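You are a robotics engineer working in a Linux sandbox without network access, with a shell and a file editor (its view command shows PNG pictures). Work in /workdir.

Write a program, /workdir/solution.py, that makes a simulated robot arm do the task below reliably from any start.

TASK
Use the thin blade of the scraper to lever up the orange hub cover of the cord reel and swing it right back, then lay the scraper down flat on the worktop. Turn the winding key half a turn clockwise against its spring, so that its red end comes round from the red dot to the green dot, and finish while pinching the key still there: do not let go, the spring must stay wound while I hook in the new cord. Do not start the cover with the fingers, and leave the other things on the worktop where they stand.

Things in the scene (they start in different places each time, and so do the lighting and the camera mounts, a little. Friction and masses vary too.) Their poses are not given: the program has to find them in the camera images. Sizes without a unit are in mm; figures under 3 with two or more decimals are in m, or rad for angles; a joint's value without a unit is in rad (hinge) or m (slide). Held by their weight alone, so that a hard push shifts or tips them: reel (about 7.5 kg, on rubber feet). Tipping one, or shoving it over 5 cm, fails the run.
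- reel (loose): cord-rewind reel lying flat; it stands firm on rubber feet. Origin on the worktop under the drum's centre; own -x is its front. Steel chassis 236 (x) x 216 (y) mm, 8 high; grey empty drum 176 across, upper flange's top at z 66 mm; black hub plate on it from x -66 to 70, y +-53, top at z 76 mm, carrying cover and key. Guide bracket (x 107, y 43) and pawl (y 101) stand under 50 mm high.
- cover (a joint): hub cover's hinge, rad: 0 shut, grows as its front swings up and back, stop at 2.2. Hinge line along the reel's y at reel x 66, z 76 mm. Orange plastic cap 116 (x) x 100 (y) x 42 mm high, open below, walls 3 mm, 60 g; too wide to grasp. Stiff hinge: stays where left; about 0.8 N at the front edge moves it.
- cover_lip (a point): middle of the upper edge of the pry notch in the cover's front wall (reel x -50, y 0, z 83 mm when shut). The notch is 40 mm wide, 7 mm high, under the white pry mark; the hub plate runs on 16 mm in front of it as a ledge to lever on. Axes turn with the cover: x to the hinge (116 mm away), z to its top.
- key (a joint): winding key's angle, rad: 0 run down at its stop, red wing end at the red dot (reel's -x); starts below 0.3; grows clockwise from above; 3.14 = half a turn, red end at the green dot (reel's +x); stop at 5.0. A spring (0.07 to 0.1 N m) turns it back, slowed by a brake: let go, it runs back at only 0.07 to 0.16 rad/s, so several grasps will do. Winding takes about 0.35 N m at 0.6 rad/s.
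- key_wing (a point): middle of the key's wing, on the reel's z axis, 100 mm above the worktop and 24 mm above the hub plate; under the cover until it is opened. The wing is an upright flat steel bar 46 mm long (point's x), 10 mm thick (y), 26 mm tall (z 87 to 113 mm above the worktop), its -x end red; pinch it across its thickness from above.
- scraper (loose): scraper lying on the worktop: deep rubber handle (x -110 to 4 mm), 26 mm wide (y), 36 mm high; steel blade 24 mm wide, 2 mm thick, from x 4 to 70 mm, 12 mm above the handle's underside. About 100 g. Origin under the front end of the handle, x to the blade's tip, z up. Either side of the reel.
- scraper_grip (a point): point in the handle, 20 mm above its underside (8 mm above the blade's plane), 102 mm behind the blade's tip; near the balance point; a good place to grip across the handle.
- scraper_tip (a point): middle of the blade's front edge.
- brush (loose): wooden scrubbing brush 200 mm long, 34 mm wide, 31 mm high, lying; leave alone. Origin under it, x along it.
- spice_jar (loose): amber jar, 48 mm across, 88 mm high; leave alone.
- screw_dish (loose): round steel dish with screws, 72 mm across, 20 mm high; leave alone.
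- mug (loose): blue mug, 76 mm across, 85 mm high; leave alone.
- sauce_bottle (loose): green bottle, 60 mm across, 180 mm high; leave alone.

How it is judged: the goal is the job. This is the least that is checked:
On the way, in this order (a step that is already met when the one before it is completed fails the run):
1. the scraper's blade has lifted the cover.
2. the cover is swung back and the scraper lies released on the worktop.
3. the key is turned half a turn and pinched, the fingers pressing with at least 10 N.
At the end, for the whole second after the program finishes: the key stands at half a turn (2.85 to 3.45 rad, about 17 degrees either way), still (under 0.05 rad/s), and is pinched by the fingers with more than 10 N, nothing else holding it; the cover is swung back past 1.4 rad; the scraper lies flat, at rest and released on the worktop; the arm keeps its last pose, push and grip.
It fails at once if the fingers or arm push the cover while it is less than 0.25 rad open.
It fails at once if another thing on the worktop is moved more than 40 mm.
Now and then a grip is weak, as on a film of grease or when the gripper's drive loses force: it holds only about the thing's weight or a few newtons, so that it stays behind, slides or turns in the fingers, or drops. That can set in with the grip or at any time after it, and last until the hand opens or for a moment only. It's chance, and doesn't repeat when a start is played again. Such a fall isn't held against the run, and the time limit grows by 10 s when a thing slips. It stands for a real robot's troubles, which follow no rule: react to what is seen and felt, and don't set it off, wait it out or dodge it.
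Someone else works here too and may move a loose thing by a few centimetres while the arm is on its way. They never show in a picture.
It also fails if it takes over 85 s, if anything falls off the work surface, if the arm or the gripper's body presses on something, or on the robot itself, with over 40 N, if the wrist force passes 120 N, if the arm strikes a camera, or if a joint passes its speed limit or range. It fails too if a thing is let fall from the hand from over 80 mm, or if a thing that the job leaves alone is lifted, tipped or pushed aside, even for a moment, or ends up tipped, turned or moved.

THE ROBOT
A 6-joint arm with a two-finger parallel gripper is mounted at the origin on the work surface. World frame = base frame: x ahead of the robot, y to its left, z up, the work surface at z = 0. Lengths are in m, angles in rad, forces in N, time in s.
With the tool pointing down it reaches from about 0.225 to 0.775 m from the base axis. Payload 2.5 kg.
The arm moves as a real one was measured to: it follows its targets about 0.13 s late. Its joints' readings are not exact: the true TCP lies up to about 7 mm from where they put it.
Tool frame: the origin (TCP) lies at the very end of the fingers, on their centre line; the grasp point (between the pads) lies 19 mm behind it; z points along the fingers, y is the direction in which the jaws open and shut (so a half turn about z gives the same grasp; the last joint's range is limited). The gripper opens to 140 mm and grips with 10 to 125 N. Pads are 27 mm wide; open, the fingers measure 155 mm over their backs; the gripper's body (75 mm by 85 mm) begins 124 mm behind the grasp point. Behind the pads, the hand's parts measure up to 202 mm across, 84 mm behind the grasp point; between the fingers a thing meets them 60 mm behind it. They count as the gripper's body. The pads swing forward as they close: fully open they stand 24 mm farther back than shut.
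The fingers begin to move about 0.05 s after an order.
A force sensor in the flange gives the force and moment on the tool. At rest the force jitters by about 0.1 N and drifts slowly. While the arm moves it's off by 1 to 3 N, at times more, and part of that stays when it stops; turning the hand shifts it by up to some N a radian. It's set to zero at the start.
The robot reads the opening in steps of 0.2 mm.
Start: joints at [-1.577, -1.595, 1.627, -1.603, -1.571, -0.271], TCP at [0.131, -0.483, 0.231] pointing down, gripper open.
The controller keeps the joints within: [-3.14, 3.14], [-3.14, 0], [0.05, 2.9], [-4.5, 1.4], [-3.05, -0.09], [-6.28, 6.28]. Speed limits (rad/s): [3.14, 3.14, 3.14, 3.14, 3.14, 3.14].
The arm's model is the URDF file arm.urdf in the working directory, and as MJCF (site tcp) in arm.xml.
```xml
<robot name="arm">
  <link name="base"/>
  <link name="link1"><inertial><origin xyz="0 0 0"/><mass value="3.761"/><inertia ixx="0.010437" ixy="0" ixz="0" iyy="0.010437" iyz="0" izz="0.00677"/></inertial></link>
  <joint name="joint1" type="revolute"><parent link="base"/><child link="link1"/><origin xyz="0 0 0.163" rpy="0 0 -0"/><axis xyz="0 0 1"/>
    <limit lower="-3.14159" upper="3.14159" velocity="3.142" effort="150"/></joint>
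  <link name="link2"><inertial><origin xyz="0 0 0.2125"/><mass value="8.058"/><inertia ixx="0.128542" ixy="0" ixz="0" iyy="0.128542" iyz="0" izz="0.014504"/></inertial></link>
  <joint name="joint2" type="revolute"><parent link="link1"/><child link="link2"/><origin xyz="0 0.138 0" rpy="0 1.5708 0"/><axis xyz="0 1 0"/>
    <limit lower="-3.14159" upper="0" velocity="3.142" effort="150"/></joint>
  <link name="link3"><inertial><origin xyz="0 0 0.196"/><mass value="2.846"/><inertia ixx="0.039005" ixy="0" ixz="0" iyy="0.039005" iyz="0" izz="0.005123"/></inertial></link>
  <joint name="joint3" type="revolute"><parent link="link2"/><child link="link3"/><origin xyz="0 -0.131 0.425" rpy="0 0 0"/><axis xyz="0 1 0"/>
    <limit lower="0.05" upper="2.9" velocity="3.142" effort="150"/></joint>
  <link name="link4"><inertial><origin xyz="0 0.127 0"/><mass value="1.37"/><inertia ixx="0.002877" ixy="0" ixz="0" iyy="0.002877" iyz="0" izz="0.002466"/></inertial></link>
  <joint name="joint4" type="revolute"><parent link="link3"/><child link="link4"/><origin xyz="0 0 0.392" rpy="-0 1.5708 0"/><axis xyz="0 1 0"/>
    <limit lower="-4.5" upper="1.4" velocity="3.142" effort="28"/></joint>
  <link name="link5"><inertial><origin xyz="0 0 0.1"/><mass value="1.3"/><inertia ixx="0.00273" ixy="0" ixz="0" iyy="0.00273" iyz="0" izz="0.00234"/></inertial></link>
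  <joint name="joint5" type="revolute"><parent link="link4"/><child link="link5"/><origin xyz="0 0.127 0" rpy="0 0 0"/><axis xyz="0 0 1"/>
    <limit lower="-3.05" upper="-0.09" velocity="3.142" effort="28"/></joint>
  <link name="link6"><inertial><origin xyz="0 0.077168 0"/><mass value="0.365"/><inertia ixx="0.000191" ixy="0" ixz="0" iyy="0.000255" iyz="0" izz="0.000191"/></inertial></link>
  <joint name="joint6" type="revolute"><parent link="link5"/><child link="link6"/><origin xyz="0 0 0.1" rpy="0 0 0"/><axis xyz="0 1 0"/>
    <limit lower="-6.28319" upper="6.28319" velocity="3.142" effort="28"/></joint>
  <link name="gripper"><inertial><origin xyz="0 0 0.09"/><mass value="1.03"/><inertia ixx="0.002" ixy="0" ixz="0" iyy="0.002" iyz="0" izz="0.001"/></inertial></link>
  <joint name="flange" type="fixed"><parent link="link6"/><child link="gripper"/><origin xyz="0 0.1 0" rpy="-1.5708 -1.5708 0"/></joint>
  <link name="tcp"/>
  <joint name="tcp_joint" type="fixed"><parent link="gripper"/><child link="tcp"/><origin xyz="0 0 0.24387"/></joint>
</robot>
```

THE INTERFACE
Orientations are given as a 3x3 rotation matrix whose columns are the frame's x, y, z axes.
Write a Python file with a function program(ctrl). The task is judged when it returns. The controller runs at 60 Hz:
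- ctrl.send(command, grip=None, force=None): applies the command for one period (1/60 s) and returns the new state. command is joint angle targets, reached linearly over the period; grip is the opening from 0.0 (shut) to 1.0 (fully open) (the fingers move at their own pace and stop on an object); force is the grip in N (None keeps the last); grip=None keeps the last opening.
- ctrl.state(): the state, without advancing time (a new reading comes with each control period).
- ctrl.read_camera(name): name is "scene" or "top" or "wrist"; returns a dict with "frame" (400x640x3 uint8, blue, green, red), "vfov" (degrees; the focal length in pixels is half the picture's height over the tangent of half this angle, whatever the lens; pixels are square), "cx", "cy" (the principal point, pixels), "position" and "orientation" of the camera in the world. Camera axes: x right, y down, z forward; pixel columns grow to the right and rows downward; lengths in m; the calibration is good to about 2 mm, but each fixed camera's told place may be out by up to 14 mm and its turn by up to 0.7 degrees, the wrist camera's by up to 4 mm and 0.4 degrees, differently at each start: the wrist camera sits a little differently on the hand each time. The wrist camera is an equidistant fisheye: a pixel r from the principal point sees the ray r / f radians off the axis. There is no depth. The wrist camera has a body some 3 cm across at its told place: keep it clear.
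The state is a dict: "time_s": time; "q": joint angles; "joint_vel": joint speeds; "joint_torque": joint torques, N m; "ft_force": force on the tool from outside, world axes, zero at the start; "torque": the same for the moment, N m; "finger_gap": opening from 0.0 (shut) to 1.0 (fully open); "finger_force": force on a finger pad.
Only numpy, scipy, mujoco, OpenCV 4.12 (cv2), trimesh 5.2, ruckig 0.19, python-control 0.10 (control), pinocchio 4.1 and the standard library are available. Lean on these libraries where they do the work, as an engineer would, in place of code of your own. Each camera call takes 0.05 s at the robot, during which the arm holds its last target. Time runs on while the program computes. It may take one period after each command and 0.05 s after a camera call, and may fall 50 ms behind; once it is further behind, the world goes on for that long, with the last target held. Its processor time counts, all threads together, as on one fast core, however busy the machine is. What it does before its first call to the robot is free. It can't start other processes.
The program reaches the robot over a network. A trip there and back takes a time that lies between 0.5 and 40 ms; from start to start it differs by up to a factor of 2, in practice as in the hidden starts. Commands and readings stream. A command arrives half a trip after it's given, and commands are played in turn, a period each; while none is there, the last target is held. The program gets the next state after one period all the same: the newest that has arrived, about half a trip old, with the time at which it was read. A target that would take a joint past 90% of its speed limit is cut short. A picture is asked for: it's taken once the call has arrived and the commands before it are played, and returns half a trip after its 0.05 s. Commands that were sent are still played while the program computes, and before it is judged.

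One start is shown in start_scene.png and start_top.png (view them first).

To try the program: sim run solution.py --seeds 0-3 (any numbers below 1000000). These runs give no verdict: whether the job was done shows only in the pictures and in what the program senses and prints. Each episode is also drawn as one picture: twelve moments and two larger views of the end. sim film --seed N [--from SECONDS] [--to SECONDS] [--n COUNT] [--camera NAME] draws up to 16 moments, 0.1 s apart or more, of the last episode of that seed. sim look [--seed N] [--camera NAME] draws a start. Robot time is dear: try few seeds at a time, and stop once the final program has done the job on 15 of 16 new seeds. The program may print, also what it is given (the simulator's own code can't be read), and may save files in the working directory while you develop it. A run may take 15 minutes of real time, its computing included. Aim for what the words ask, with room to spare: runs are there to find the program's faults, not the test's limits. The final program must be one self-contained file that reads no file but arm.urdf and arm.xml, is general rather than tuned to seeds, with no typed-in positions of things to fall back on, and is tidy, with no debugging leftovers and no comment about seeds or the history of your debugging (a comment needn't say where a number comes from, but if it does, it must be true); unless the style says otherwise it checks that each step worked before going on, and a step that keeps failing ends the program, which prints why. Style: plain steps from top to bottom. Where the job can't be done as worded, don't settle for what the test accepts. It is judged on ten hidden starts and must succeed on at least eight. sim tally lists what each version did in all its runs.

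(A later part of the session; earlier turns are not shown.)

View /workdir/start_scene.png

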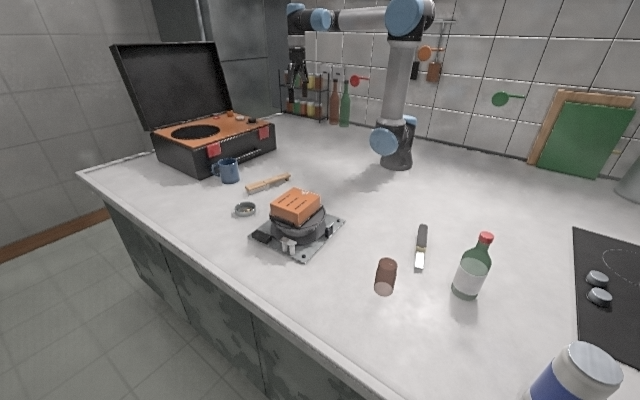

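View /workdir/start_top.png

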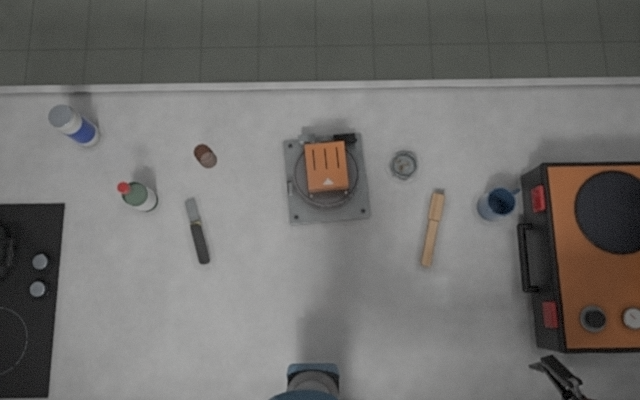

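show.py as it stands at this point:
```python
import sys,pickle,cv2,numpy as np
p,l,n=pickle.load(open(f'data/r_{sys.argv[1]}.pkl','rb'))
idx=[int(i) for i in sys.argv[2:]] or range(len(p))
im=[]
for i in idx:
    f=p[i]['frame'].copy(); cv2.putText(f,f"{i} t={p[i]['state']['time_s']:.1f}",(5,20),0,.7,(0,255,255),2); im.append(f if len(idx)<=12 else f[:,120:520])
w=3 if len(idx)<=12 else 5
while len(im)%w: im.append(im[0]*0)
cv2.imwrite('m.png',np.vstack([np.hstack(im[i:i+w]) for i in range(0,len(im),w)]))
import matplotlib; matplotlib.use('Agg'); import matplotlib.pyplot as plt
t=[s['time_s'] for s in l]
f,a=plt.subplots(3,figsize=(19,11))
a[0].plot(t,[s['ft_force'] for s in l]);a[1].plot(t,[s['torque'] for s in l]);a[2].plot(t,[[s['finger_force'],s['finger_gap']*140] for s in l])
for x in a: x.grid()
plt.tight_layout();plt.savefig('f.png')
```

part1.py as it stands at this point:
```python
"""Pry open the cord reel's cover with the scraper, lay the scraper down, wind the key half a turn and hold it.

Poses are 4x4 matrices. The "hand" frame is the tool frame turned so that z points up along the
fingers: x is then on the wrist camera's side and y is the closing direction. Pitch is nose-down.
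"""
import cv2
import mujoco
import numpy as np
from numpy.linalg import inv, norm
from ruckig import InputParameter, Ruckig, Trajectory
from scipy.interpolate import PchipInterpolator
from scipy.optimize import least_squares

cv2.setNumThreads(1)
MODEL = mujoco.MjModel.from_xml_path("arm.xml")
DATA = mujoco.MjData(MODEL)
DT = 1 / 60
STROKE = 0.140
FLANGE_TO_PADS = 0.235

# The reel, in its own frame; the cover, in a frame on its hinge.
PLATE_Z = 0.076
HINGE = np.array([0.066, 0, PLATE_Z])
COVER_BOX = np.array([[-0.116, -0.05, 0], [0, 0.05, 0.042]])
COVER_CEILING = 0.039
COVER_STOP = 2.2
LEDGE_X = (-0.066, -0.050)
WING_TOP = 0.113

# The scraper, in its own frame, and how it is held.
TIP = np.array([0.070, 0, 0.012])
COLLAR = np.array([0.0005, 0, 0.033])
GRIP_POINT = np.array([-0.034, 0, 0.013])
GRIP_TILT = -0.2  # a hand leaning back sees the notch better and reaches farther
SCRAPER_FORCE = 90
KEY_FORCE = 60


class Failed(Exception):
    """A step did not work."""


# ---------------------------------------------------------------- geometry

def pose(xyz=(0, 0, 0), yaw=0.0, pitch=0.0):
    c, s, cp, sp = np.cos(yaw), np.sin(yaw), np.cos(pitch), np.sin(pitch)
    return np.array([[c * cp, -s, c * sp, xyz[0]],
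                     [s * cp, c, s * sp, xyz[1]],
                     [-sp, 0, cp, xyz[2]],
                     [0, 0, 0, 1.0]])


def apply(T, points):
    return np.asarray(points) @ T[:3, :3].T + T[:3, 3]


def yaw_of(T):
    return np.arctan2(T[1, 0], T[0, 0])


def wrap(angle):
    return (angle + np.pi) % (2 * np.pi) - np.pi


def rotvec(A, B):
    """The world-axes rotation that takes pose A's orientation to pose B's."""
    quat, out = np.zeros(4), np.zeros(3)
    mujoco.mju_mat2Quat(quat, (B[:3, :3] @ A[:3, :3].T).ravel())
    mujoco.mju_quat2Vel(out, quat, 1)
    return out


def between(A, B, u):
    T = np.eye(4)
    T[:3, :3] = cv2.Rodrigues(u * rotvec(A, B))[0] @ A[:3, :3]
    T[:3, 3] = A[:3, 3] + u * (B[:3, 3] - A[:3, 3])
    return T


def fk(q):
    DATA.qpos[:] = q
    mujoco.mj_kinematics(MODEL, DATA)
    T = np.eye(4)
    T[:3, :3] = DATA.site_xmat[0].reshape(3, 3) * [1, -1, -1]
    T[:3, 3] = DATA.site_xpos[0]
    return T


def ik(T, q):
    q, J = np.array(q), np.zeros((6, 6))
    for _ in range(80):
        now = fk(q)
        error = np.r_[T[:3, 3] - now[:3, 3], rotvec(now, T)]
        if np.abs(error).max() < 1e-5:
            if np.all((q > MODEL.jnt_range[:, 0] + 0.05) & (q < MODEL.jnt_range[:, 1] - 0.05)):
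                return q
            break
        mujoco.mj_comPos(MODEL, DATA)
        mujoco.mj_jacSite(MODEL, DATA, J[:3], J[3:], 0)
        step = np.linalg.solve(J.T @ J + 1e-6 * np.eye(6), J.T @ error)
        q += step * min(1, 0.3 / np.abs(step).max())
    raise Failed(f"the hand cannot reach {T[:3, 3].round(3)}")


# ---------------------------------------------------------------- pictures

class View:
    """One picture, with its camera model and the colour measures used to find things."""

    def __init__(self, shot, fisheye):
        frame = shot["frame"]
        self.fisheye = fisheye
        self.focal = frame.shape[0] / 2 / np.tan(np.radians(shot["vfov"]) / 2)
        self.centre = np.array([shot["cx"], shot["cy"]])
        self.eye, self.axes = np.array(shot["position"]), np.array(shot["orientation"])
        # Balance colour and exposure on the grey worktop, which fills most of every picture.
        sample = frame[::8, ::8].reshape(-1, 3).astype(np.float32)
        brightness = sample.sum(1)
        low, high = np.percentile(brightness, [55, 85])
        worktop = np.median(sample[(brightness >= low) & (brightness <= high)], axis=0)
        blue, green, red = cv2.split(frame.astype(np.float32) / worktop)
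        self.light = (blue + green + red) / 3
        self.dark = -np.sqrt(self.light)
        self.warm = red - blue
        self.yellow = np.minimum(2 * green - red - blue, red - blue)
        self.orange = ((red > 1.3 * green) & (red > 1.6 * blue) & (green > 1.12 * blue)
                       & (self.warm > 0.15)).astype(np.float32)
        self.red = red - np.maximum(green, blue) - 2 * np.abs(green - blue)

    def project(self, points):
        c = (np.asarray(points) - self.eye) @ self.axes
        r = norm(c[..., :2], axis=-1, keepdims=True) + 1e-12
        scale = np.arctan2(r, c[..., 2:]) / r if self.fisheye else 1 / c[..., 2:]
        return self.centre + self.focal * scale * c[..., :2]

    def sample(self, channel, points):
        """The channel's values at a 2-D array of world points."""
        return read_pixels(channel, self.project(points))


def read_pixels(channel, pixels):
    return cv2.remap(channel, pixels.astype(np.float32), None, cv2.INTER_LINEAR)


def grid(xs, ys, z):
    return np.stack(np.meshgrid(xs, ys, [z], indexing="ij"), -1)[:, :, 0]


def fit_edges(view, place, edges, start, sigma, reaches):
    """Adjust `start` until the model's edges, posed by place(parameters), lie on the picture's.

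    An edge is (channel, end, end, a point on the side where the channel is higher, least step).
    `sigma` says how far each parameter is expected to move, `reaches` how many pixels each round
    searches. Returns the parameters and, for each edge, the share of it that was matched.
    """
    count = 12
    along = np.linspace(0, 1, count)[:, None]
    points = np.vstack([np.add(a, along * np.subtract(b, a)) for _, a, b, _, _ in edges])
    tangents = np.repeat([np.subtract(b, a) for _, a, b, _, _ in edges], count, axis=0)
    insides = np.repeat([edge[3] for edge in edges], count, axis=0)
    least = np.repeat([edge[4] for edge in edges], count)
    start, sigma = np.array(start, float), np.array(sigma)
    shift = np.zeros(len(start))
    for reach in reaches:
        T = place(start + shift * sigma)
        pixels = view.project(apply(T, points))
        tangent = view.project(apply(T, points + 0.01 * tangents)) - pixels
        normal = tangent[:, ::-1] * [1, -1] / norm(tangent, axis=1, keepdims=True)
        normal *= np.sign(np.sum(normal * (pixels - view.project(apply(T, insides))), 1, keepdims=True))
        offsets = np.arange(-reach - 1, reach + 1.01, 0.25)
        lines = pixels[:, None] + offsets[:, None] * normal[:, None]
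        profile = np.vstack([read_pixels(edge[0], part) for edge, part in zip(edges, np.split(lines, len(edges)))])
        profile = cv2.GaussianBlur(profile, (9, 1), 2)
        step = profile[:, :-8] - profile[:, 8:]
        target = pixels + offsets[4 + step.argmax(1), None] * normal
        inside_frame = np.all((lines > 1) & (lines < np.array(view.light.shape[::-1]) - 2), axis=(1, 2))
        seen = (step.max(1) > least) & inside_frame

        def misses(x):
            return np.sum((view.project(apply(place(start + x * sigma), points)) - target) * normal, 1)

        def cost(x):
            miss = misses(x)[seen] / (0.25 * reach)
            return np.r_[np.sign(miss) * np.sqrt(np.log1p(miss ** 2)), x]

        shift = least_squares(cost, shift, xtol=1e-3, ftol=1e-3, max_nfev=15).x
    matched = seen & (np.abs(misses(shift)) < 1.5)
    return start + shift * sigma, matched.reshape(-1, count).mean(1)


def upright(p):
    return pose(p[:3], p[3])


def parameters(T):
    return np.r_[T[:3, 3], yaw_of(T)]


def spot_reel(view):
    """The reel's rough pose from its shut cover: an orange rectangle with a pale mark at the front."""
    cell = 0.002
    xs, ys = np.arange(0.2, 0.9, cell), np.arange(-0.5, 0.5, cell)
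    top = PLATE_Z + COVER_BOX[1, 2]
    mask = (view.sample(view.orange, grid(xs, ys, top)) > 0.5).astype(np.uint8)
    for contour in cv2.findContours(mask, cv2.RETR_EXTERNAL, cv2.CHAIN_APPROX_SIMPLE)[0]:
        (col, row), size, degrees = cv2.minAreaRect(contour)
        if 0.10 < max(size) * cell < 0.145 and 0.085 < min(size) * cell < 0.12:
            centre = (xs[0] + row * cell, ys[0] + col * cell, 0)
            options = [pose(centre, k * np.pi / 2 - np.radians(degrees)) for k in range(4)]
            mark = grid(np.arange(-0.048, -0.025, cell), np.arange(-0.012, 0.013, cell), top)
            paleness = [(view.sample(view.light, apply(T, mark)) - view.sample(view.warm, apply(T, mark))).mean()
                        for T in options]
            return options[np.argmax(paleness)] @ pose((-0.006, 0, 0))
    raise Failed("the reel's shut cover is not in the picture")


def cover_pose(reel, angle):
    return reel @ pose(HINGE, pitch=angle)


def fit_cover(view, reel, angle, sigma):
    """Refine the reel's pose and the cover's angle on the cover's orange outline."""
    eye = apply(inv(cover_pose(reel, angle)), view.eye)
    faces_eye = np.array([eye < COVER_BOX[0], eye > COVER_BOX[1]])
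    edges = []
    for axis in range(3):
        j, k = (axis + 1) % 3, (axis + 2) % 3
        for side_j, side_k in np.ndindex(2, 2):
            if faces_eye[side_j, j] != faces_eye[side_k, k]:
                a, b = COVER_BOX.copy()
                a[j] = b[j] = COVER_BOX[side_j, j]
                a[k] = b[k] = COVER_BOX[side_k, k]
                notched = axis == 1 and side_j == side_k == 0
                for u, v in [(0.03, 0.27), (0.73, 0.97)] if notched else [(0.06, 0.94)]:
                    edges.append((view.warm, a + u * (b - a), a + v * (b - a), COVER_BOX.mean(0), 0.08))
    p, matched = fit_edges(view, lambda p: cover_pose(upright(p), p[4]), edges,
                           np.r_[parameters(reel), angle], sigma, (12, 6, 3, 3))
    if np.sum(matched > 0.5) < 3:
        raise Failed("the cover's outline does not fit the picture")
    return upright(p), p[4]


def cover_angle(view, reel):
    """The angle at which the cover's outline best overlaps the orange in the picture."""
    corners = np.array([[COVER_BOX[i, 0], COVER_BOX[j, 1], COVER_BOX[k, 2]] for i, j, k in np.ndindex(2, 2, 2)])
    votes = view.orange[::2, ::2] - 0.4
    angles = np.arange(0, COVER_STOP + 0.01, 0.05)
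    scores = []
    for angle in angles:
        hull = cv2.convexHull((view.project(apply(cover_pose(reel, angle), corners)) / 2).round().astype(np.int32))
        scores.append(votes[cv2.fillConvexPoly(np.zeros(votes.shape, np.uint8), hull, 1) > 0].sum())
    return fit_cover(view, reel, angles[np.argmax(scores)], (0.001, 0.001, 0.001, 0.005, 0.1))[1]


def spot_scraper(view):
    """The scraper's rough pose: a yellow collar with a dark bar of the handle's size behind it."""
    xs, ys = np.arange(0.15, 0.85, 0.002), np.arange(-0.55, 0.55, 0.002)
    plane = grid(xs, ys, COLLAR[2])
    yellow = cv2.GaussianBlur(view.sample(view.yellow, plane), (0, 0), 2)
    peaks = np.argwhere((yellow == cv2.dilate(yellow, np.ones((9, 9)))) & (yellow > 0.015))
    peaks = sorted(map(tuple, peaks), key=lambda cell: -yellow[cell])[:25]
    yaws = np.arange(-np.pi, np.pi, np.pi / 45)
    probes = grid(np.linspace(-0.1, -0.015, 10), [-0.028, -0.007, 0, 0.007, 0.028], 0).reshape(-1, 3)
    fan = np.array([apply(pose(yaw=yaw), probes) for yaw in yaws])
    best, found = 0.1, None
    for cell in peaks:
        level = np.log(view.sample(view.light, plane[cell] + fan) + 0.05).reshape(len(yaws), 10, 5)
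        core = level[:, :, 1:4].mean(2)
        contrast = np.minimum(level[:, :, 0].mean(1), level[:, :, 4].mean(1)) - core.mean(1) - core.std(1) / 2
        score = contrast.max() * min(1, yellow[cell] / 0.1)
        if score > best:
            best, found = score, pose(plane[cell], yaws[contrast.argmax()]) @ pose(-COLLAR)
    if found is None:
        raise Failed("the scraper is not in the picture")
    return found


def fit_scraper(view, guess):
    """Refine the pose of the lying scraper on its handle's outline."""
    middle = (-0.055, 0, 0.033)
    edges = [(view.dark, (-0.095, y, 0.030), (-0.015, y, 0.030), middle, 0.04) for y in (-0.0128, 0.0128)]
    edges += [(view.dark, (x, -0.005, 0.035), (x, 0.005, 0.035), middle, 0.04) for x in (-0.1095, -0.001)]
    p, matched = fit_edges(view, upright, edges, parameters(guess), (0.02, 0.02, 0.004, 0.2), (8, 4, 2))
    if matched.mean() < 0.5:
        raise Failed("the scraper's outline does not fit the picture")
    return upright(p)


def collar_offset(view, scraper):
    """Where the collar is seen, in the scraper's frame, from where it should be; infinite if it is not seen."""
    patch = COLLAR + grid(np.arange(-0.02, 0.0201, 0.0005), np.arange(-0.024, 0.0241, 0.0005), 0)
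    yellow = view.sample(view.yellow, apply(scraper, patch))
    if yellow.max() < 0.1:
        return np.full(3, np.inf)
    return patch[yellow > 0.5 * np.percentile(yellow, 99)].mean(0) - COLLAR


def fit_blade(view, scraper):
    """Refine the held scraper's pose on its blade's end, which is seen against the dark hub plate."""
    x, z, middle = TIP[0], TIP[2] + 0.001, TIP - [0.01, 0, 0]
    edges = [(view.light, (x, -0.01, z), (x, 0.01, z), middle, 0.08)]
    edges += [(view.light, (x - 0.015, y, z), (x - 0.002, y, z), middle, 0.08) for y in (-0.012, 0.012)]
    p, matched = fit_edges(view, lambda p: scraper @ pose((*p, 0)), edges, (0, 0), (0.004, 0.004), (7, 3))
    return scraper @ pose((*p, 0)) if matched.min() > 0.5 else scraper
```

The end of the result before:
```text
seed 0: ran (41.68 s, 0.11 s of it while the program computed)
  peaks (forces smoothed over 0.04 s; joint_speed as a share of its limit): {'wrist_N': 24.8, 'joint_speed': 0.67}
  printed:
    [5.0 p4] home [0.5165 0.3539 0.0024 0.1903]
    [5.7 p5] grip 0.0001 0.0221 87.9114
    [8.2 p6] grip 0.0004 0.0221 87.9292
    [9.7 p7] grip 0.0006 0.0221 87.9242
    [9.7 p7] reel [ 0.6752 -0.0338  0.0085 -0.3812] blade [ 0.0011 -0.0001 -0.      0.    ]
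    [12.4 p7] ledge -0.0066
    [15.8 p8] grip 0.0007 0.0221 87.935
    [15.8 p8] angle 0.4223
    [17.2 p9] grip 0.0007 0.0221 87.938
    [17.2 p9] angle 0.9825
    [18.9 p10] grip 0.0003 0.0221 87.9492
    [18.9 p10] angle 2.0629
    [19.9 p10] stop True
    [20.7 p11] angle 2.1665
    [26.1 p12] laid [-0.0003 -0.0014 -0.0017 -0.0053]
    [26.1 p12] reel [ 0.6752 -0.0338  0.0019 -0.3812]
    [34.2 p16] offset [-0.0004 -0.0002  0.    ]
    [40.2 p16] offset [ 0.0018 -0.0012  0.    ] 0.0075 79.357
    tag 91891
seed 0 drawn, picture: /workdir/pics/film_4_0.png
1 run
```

```bash
cd /workdir; python3 show.py 91891
```

View /workdir/m.png

View /workdir/f.png

View /workdir/pics/film_4_0.png

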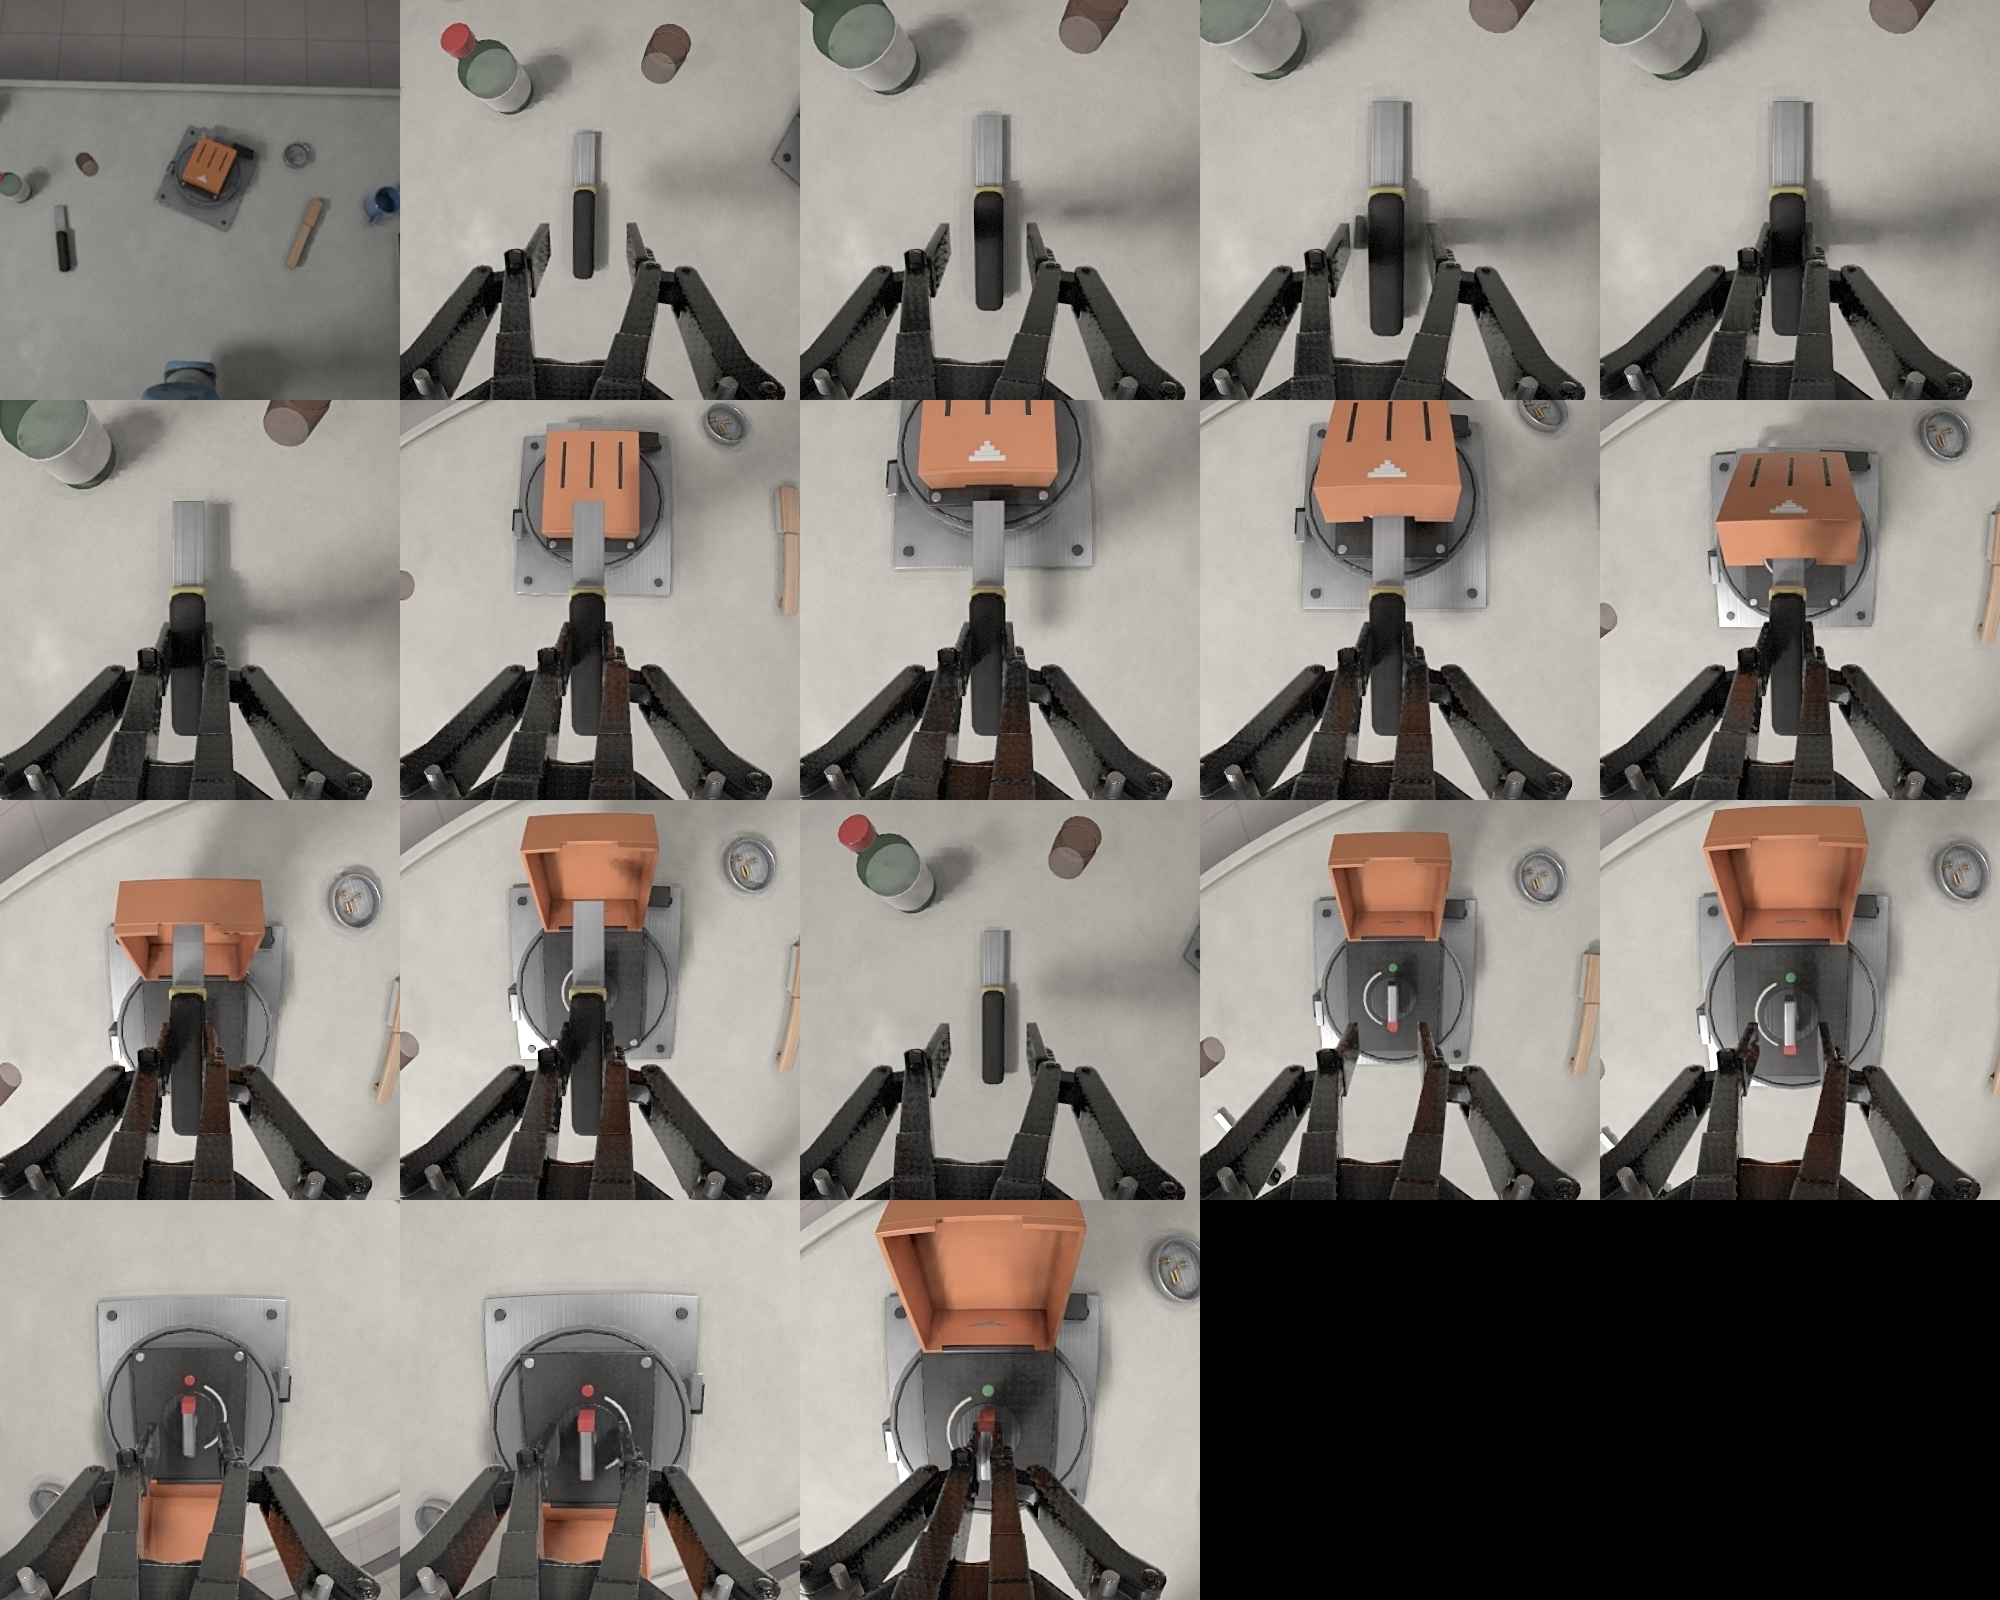

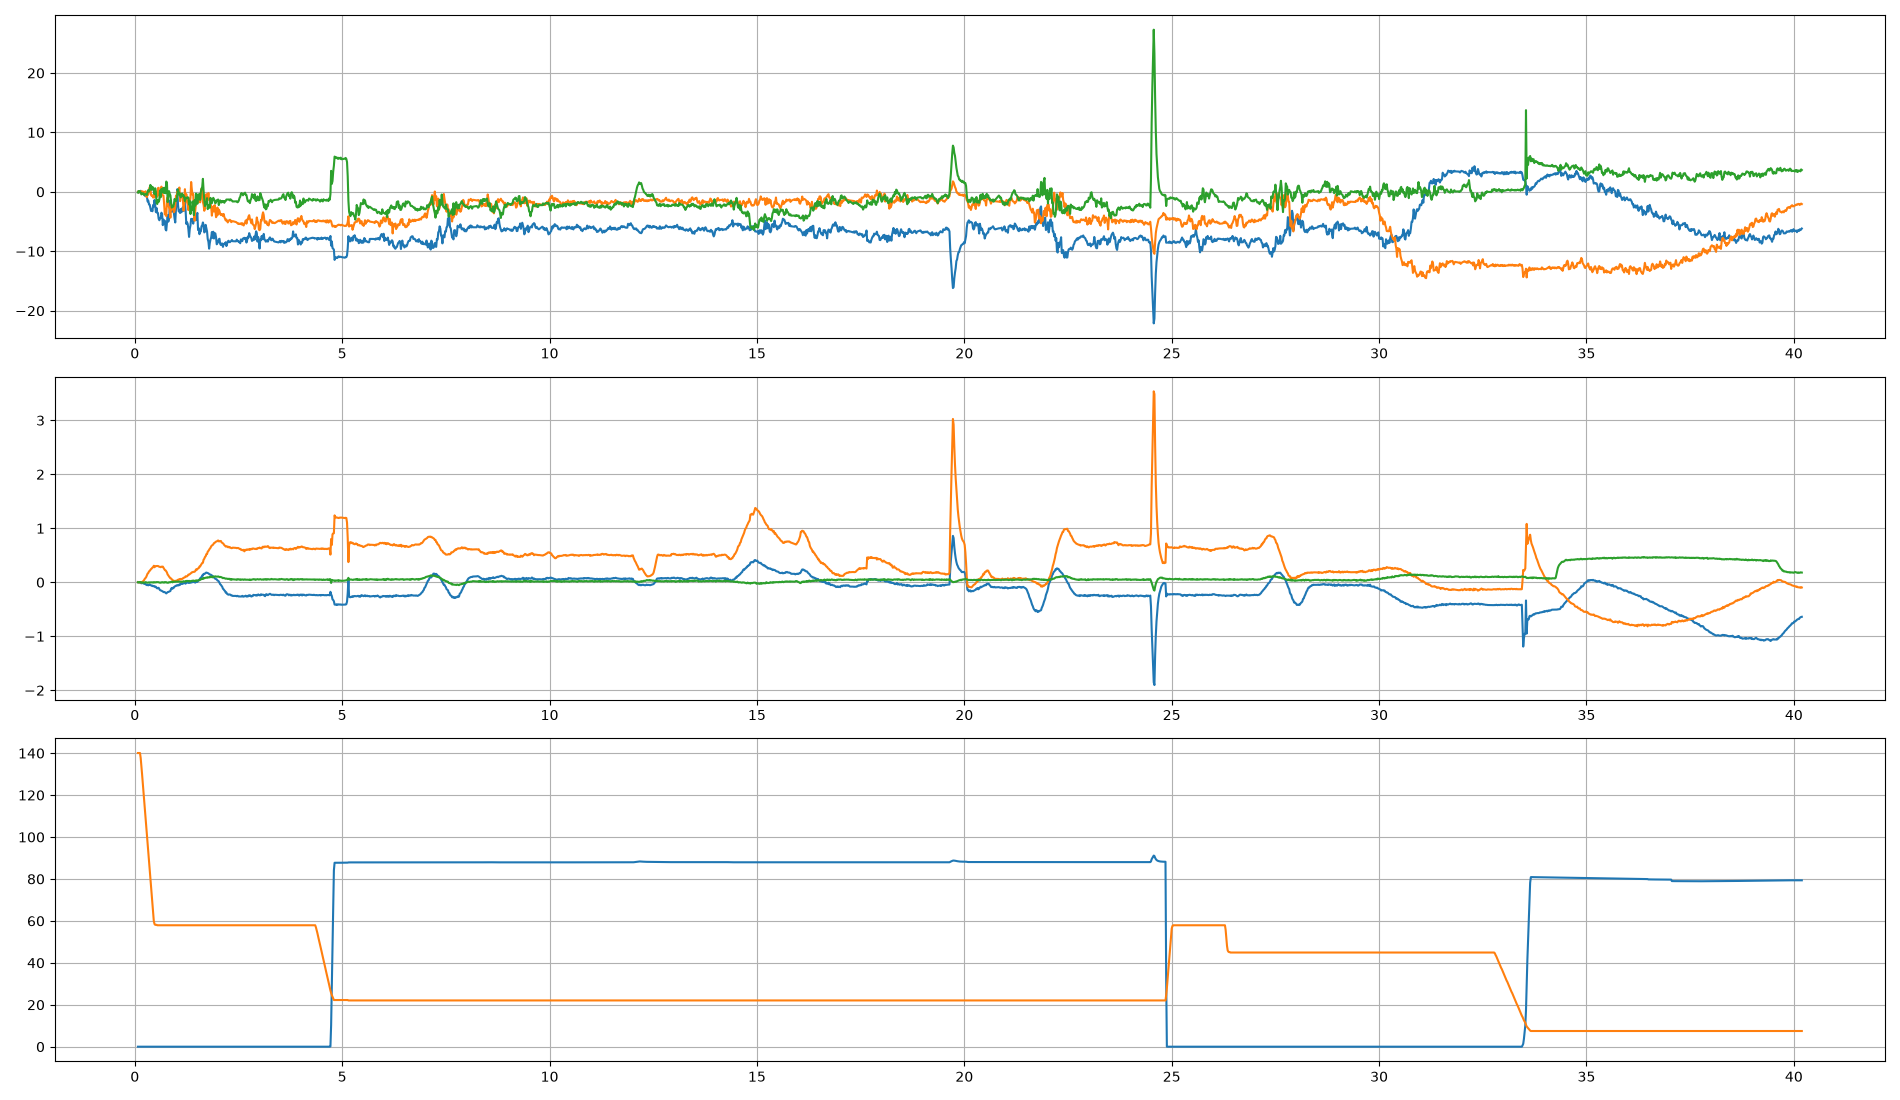

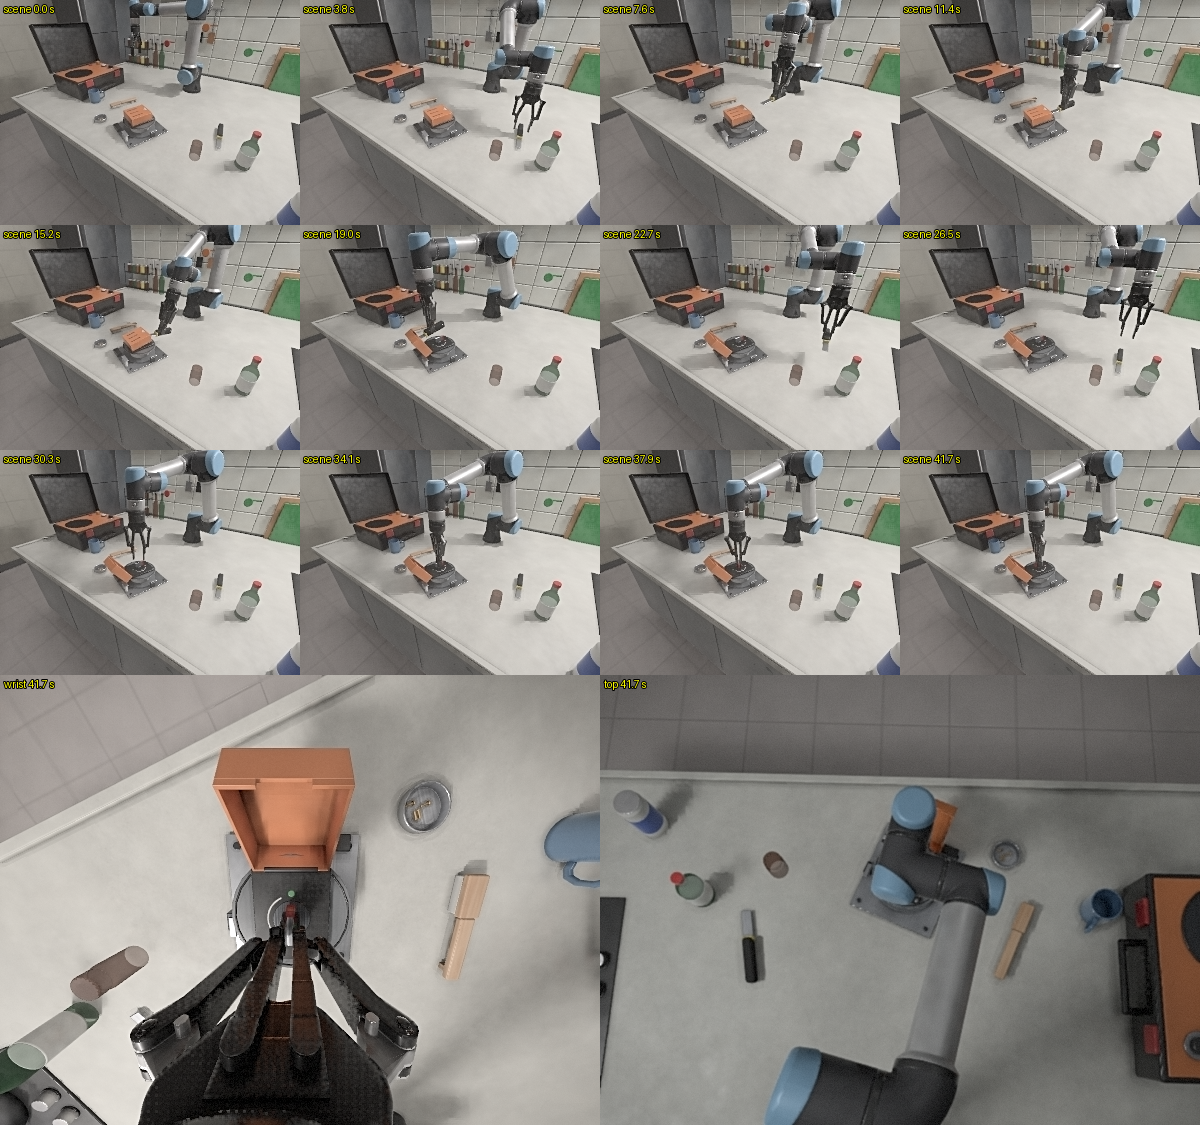

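```bash
cd /workdir; python3 - <<'E'
s=open('part1.py').read()
a=s.index("def fit_cover("); b=s.index("def spot_scraper(")
s=s[:a]+'''def filled_hull(pixels, shape):
    return cv2.fillConvexPoly(np.zeros(shape, np.uint8), cv2.convexHull(np.round(pixels).astype(np.int32)), 1) > 0


def cover_outline(view, reel, angle):
    """The cover's edges that bound it as seen from the camera, leaving out the notch."""
    eye = apply(inv(cover_pose(reel, angle)), view.eye)
    faces_eye = np.array([eye < COVER_BOX[0], eye > COVER_BOX[1]])
    for axis, side_j, side_k in np.ndindex(3, 2, 2):
        j, k = (axis + 1) % 3, (axis + 2) % 3
        if faces_eye[side_j, j] != faces_eye[side_k, k]:
            a, b = COVER_BOX.copy()
            a[j] = b[j] = COVER_BOX[side_j, j]
            a[k] = b[k] = COVER_BOX[side_k, k]
            notched = axis == 1 and side_j == side_k == 0
            for u, v in [(0.03, 0.27), (0.73, 0.97)] if notched else [(0.06, 0.94)]:
                yield a + u * (b - a), a + v * (b - a)


def fit_cover(view, reel, angle, sigma):
    """Refine the reel's pose and the cover's angle: first on the nearest orange patch, then on its exact edges."""
    expected = filled_hull(view.project(apply(cover_pose(reel, angle), COVER_CORNERS)), view.orange.shape)
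    _, labels = cv2.connectedComponents(view.orange.astype(np.uint8))
    overlap = labels[expected & (labels > 0)]
    if overlap.size < 300:
        raise Failed("the cover is not where it was")
    patch = filled_hull(np.argwhere(labels == np.bincount(overlap).argmax())[:, ::-1], labels.shape)
    p = np.r_[parameters(reel), angle]
    for channel, reaches in [(patch.astype(np.float32), (50, 20)), (view.warm, (6, 3))]:
        edges = [(channel, a, b, COVER_BOX.mean(0), 0.08) for a, b in cover_outline(view, upright(p), p[4])]
        p, matched = fit_edges(view, lambda p: cover_pose(upright(p), p[4]), edges, p, sigma, reaches)
    if np.sum(matched > 0.5) < 3:
        raise Failed("the cover's outline does not fit the picture")
    return upright(p), p[4]


def cover_angle(view, reel):
    """The angle at which the cover best overlaps the orange in the picture."""
    votes = view.orange[::2, ::2] - 0.4
    angles = np.arange(0, COVER_STOP + 0.01, 0.04)
    outlines = [view.project(apply(cover_pose(reel, angle), COVER_CORNERS)) / 2 for angle in angles]
    best = angles[np.argmax([votes[filled_hull(outline, votes.shape)].sum() for outline in outlines])]
    return fit_cover(view, reel, best, (0.001, 0.001, 0.001, 0.003, 0.1))[1]


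def key_angle(view, reel, expected):
    """The key's angle near `expected`: a pale bar on the dark hub plate, red at one end."""
    bar = grid(np.linspace(-0.011, 0.021, 8), [-0.003, 0, 0.003], WING_TOP).reshape(-1, 3)
    flanks = grid(np.linspace(-0.011, 0.021, 8), [-0.009, 0.009], WING_TOP).reshape(-1, 3)
    end = grid([-0.021, -0.017], [-0.003, 0, 0.003], WING_TOP).reshape(-1, 3)
    shifts = grid(*[np.arange(-0.009, 0.0091, 0.0015)] * 2, 0).reshape(-1, 1, 3)
    best, found = 0, None
    for angle in expected + np.arange(-1.2, 0.61, 0.04):
        def mean(channel, points):
            return view.sample(channel, apply(reel @ pose(yaw=-angle), points) + shifts).mean(1)
        redness = mean(view.red, end)
        score = np.max((mean(view.light, bar) - mean(view.light, flanks) + redness) * (redness > 0.05))
        if score > best:
            best, found = score, angle
    if found is None:
        raise Failed("the key's red end is not in the picture")
    return found


'''+s[b:]
s=s.replace("COVER_CEILING = 0.039\n","COVER_CORNERS = np.array([COVER_BOX[sides, range(3)] for sides in np.ndindex(2, 2, 2)])\n")
s=s.replace("- 2 * np.abs(green - blue)","- np.abs(green - blue)")
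open('part1.py','w').write(s)
E
cat > t2.py <<'E'
from part1 import *
import pickle,glob,time
np.set_printoptions(precision=4,suppress=True,linewidth=160)
p,l,n=pickle.load(open('data/r_91891.pkl','rb'))
V=[View(c,c['name']=='wrist') for c in p]
reel=upright([0.6752,-0.0338,0.0019,-0.3812])
for i,a in ((6,0),(7,0),(12+1,2.2),(14,2.2),(17,2.2)):
  for d in (pose(),pose((.03,.03,0),.2),pose((-.04,.02,0),-.25)):
    t=time.time();r,b=fit_cover(V[i],reel@d,a,(.03,.03,.003,.2,.01)); print(i,parameters(r),round(b,3),time.time()-t)
print([cover_angle(V[i],reel) for i in (6,7,8,9,10,11,13,14,17)])
for i,e in ((13,.2),(14,.2),(15,.2),(16,.2),(16,.9),(17,3.14)):
    t=time.time();print(i,key_angle(V[i],reel,e),time.time()-t)
cv2.imwrite('m.png',np.hstack([cv2.resize(np.vstack([p[i]['frame'][140:300,240:380],cv2.cvtColor(np.clip(V[i].red*500,0,255).astype(np.uint8),8)[140:300,240:380]]),None,fx=3.3,fy=3.3) for i in (14,15,16,17)]))
E
python3 t2.py
```

View /workdir/m.png

```text
6 [ 0.6753 -0.0339  0.0076 -0.3852] 0.001 0.026761770248413086
6 [ 0.6752 -0.0339  0.0075 -0.3851] 0.002 0.023921728134155273
6 [ 0.6753 -0.0339  0.0076 -0.3857] 0.001 0.023444652557373047
7 [ 0.6752 -0.0338  0.0079 -0.3805] 0.004 0.02140665054321289
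Traceback (most recent call last):
  File "/workdir/t2.py", line 9, in <module>
    t=time.time();r,b=fit_cover(V[i],reel@d,a,(.03,.03,.003,.2,.01)); print(i,parameters(r),round(b,3),time.time()-t)
                      ~~~~~~~~~^^^^^^^^^^^^^^^^^^^^^^^^^^^^^^^^^^^^^
  File "/workdir/part1.py", line 253, in fit_cover
    raise Failed("the cover's outline does not fit the picture")
part1.Failed: the cover's outline does not fit the picture
```

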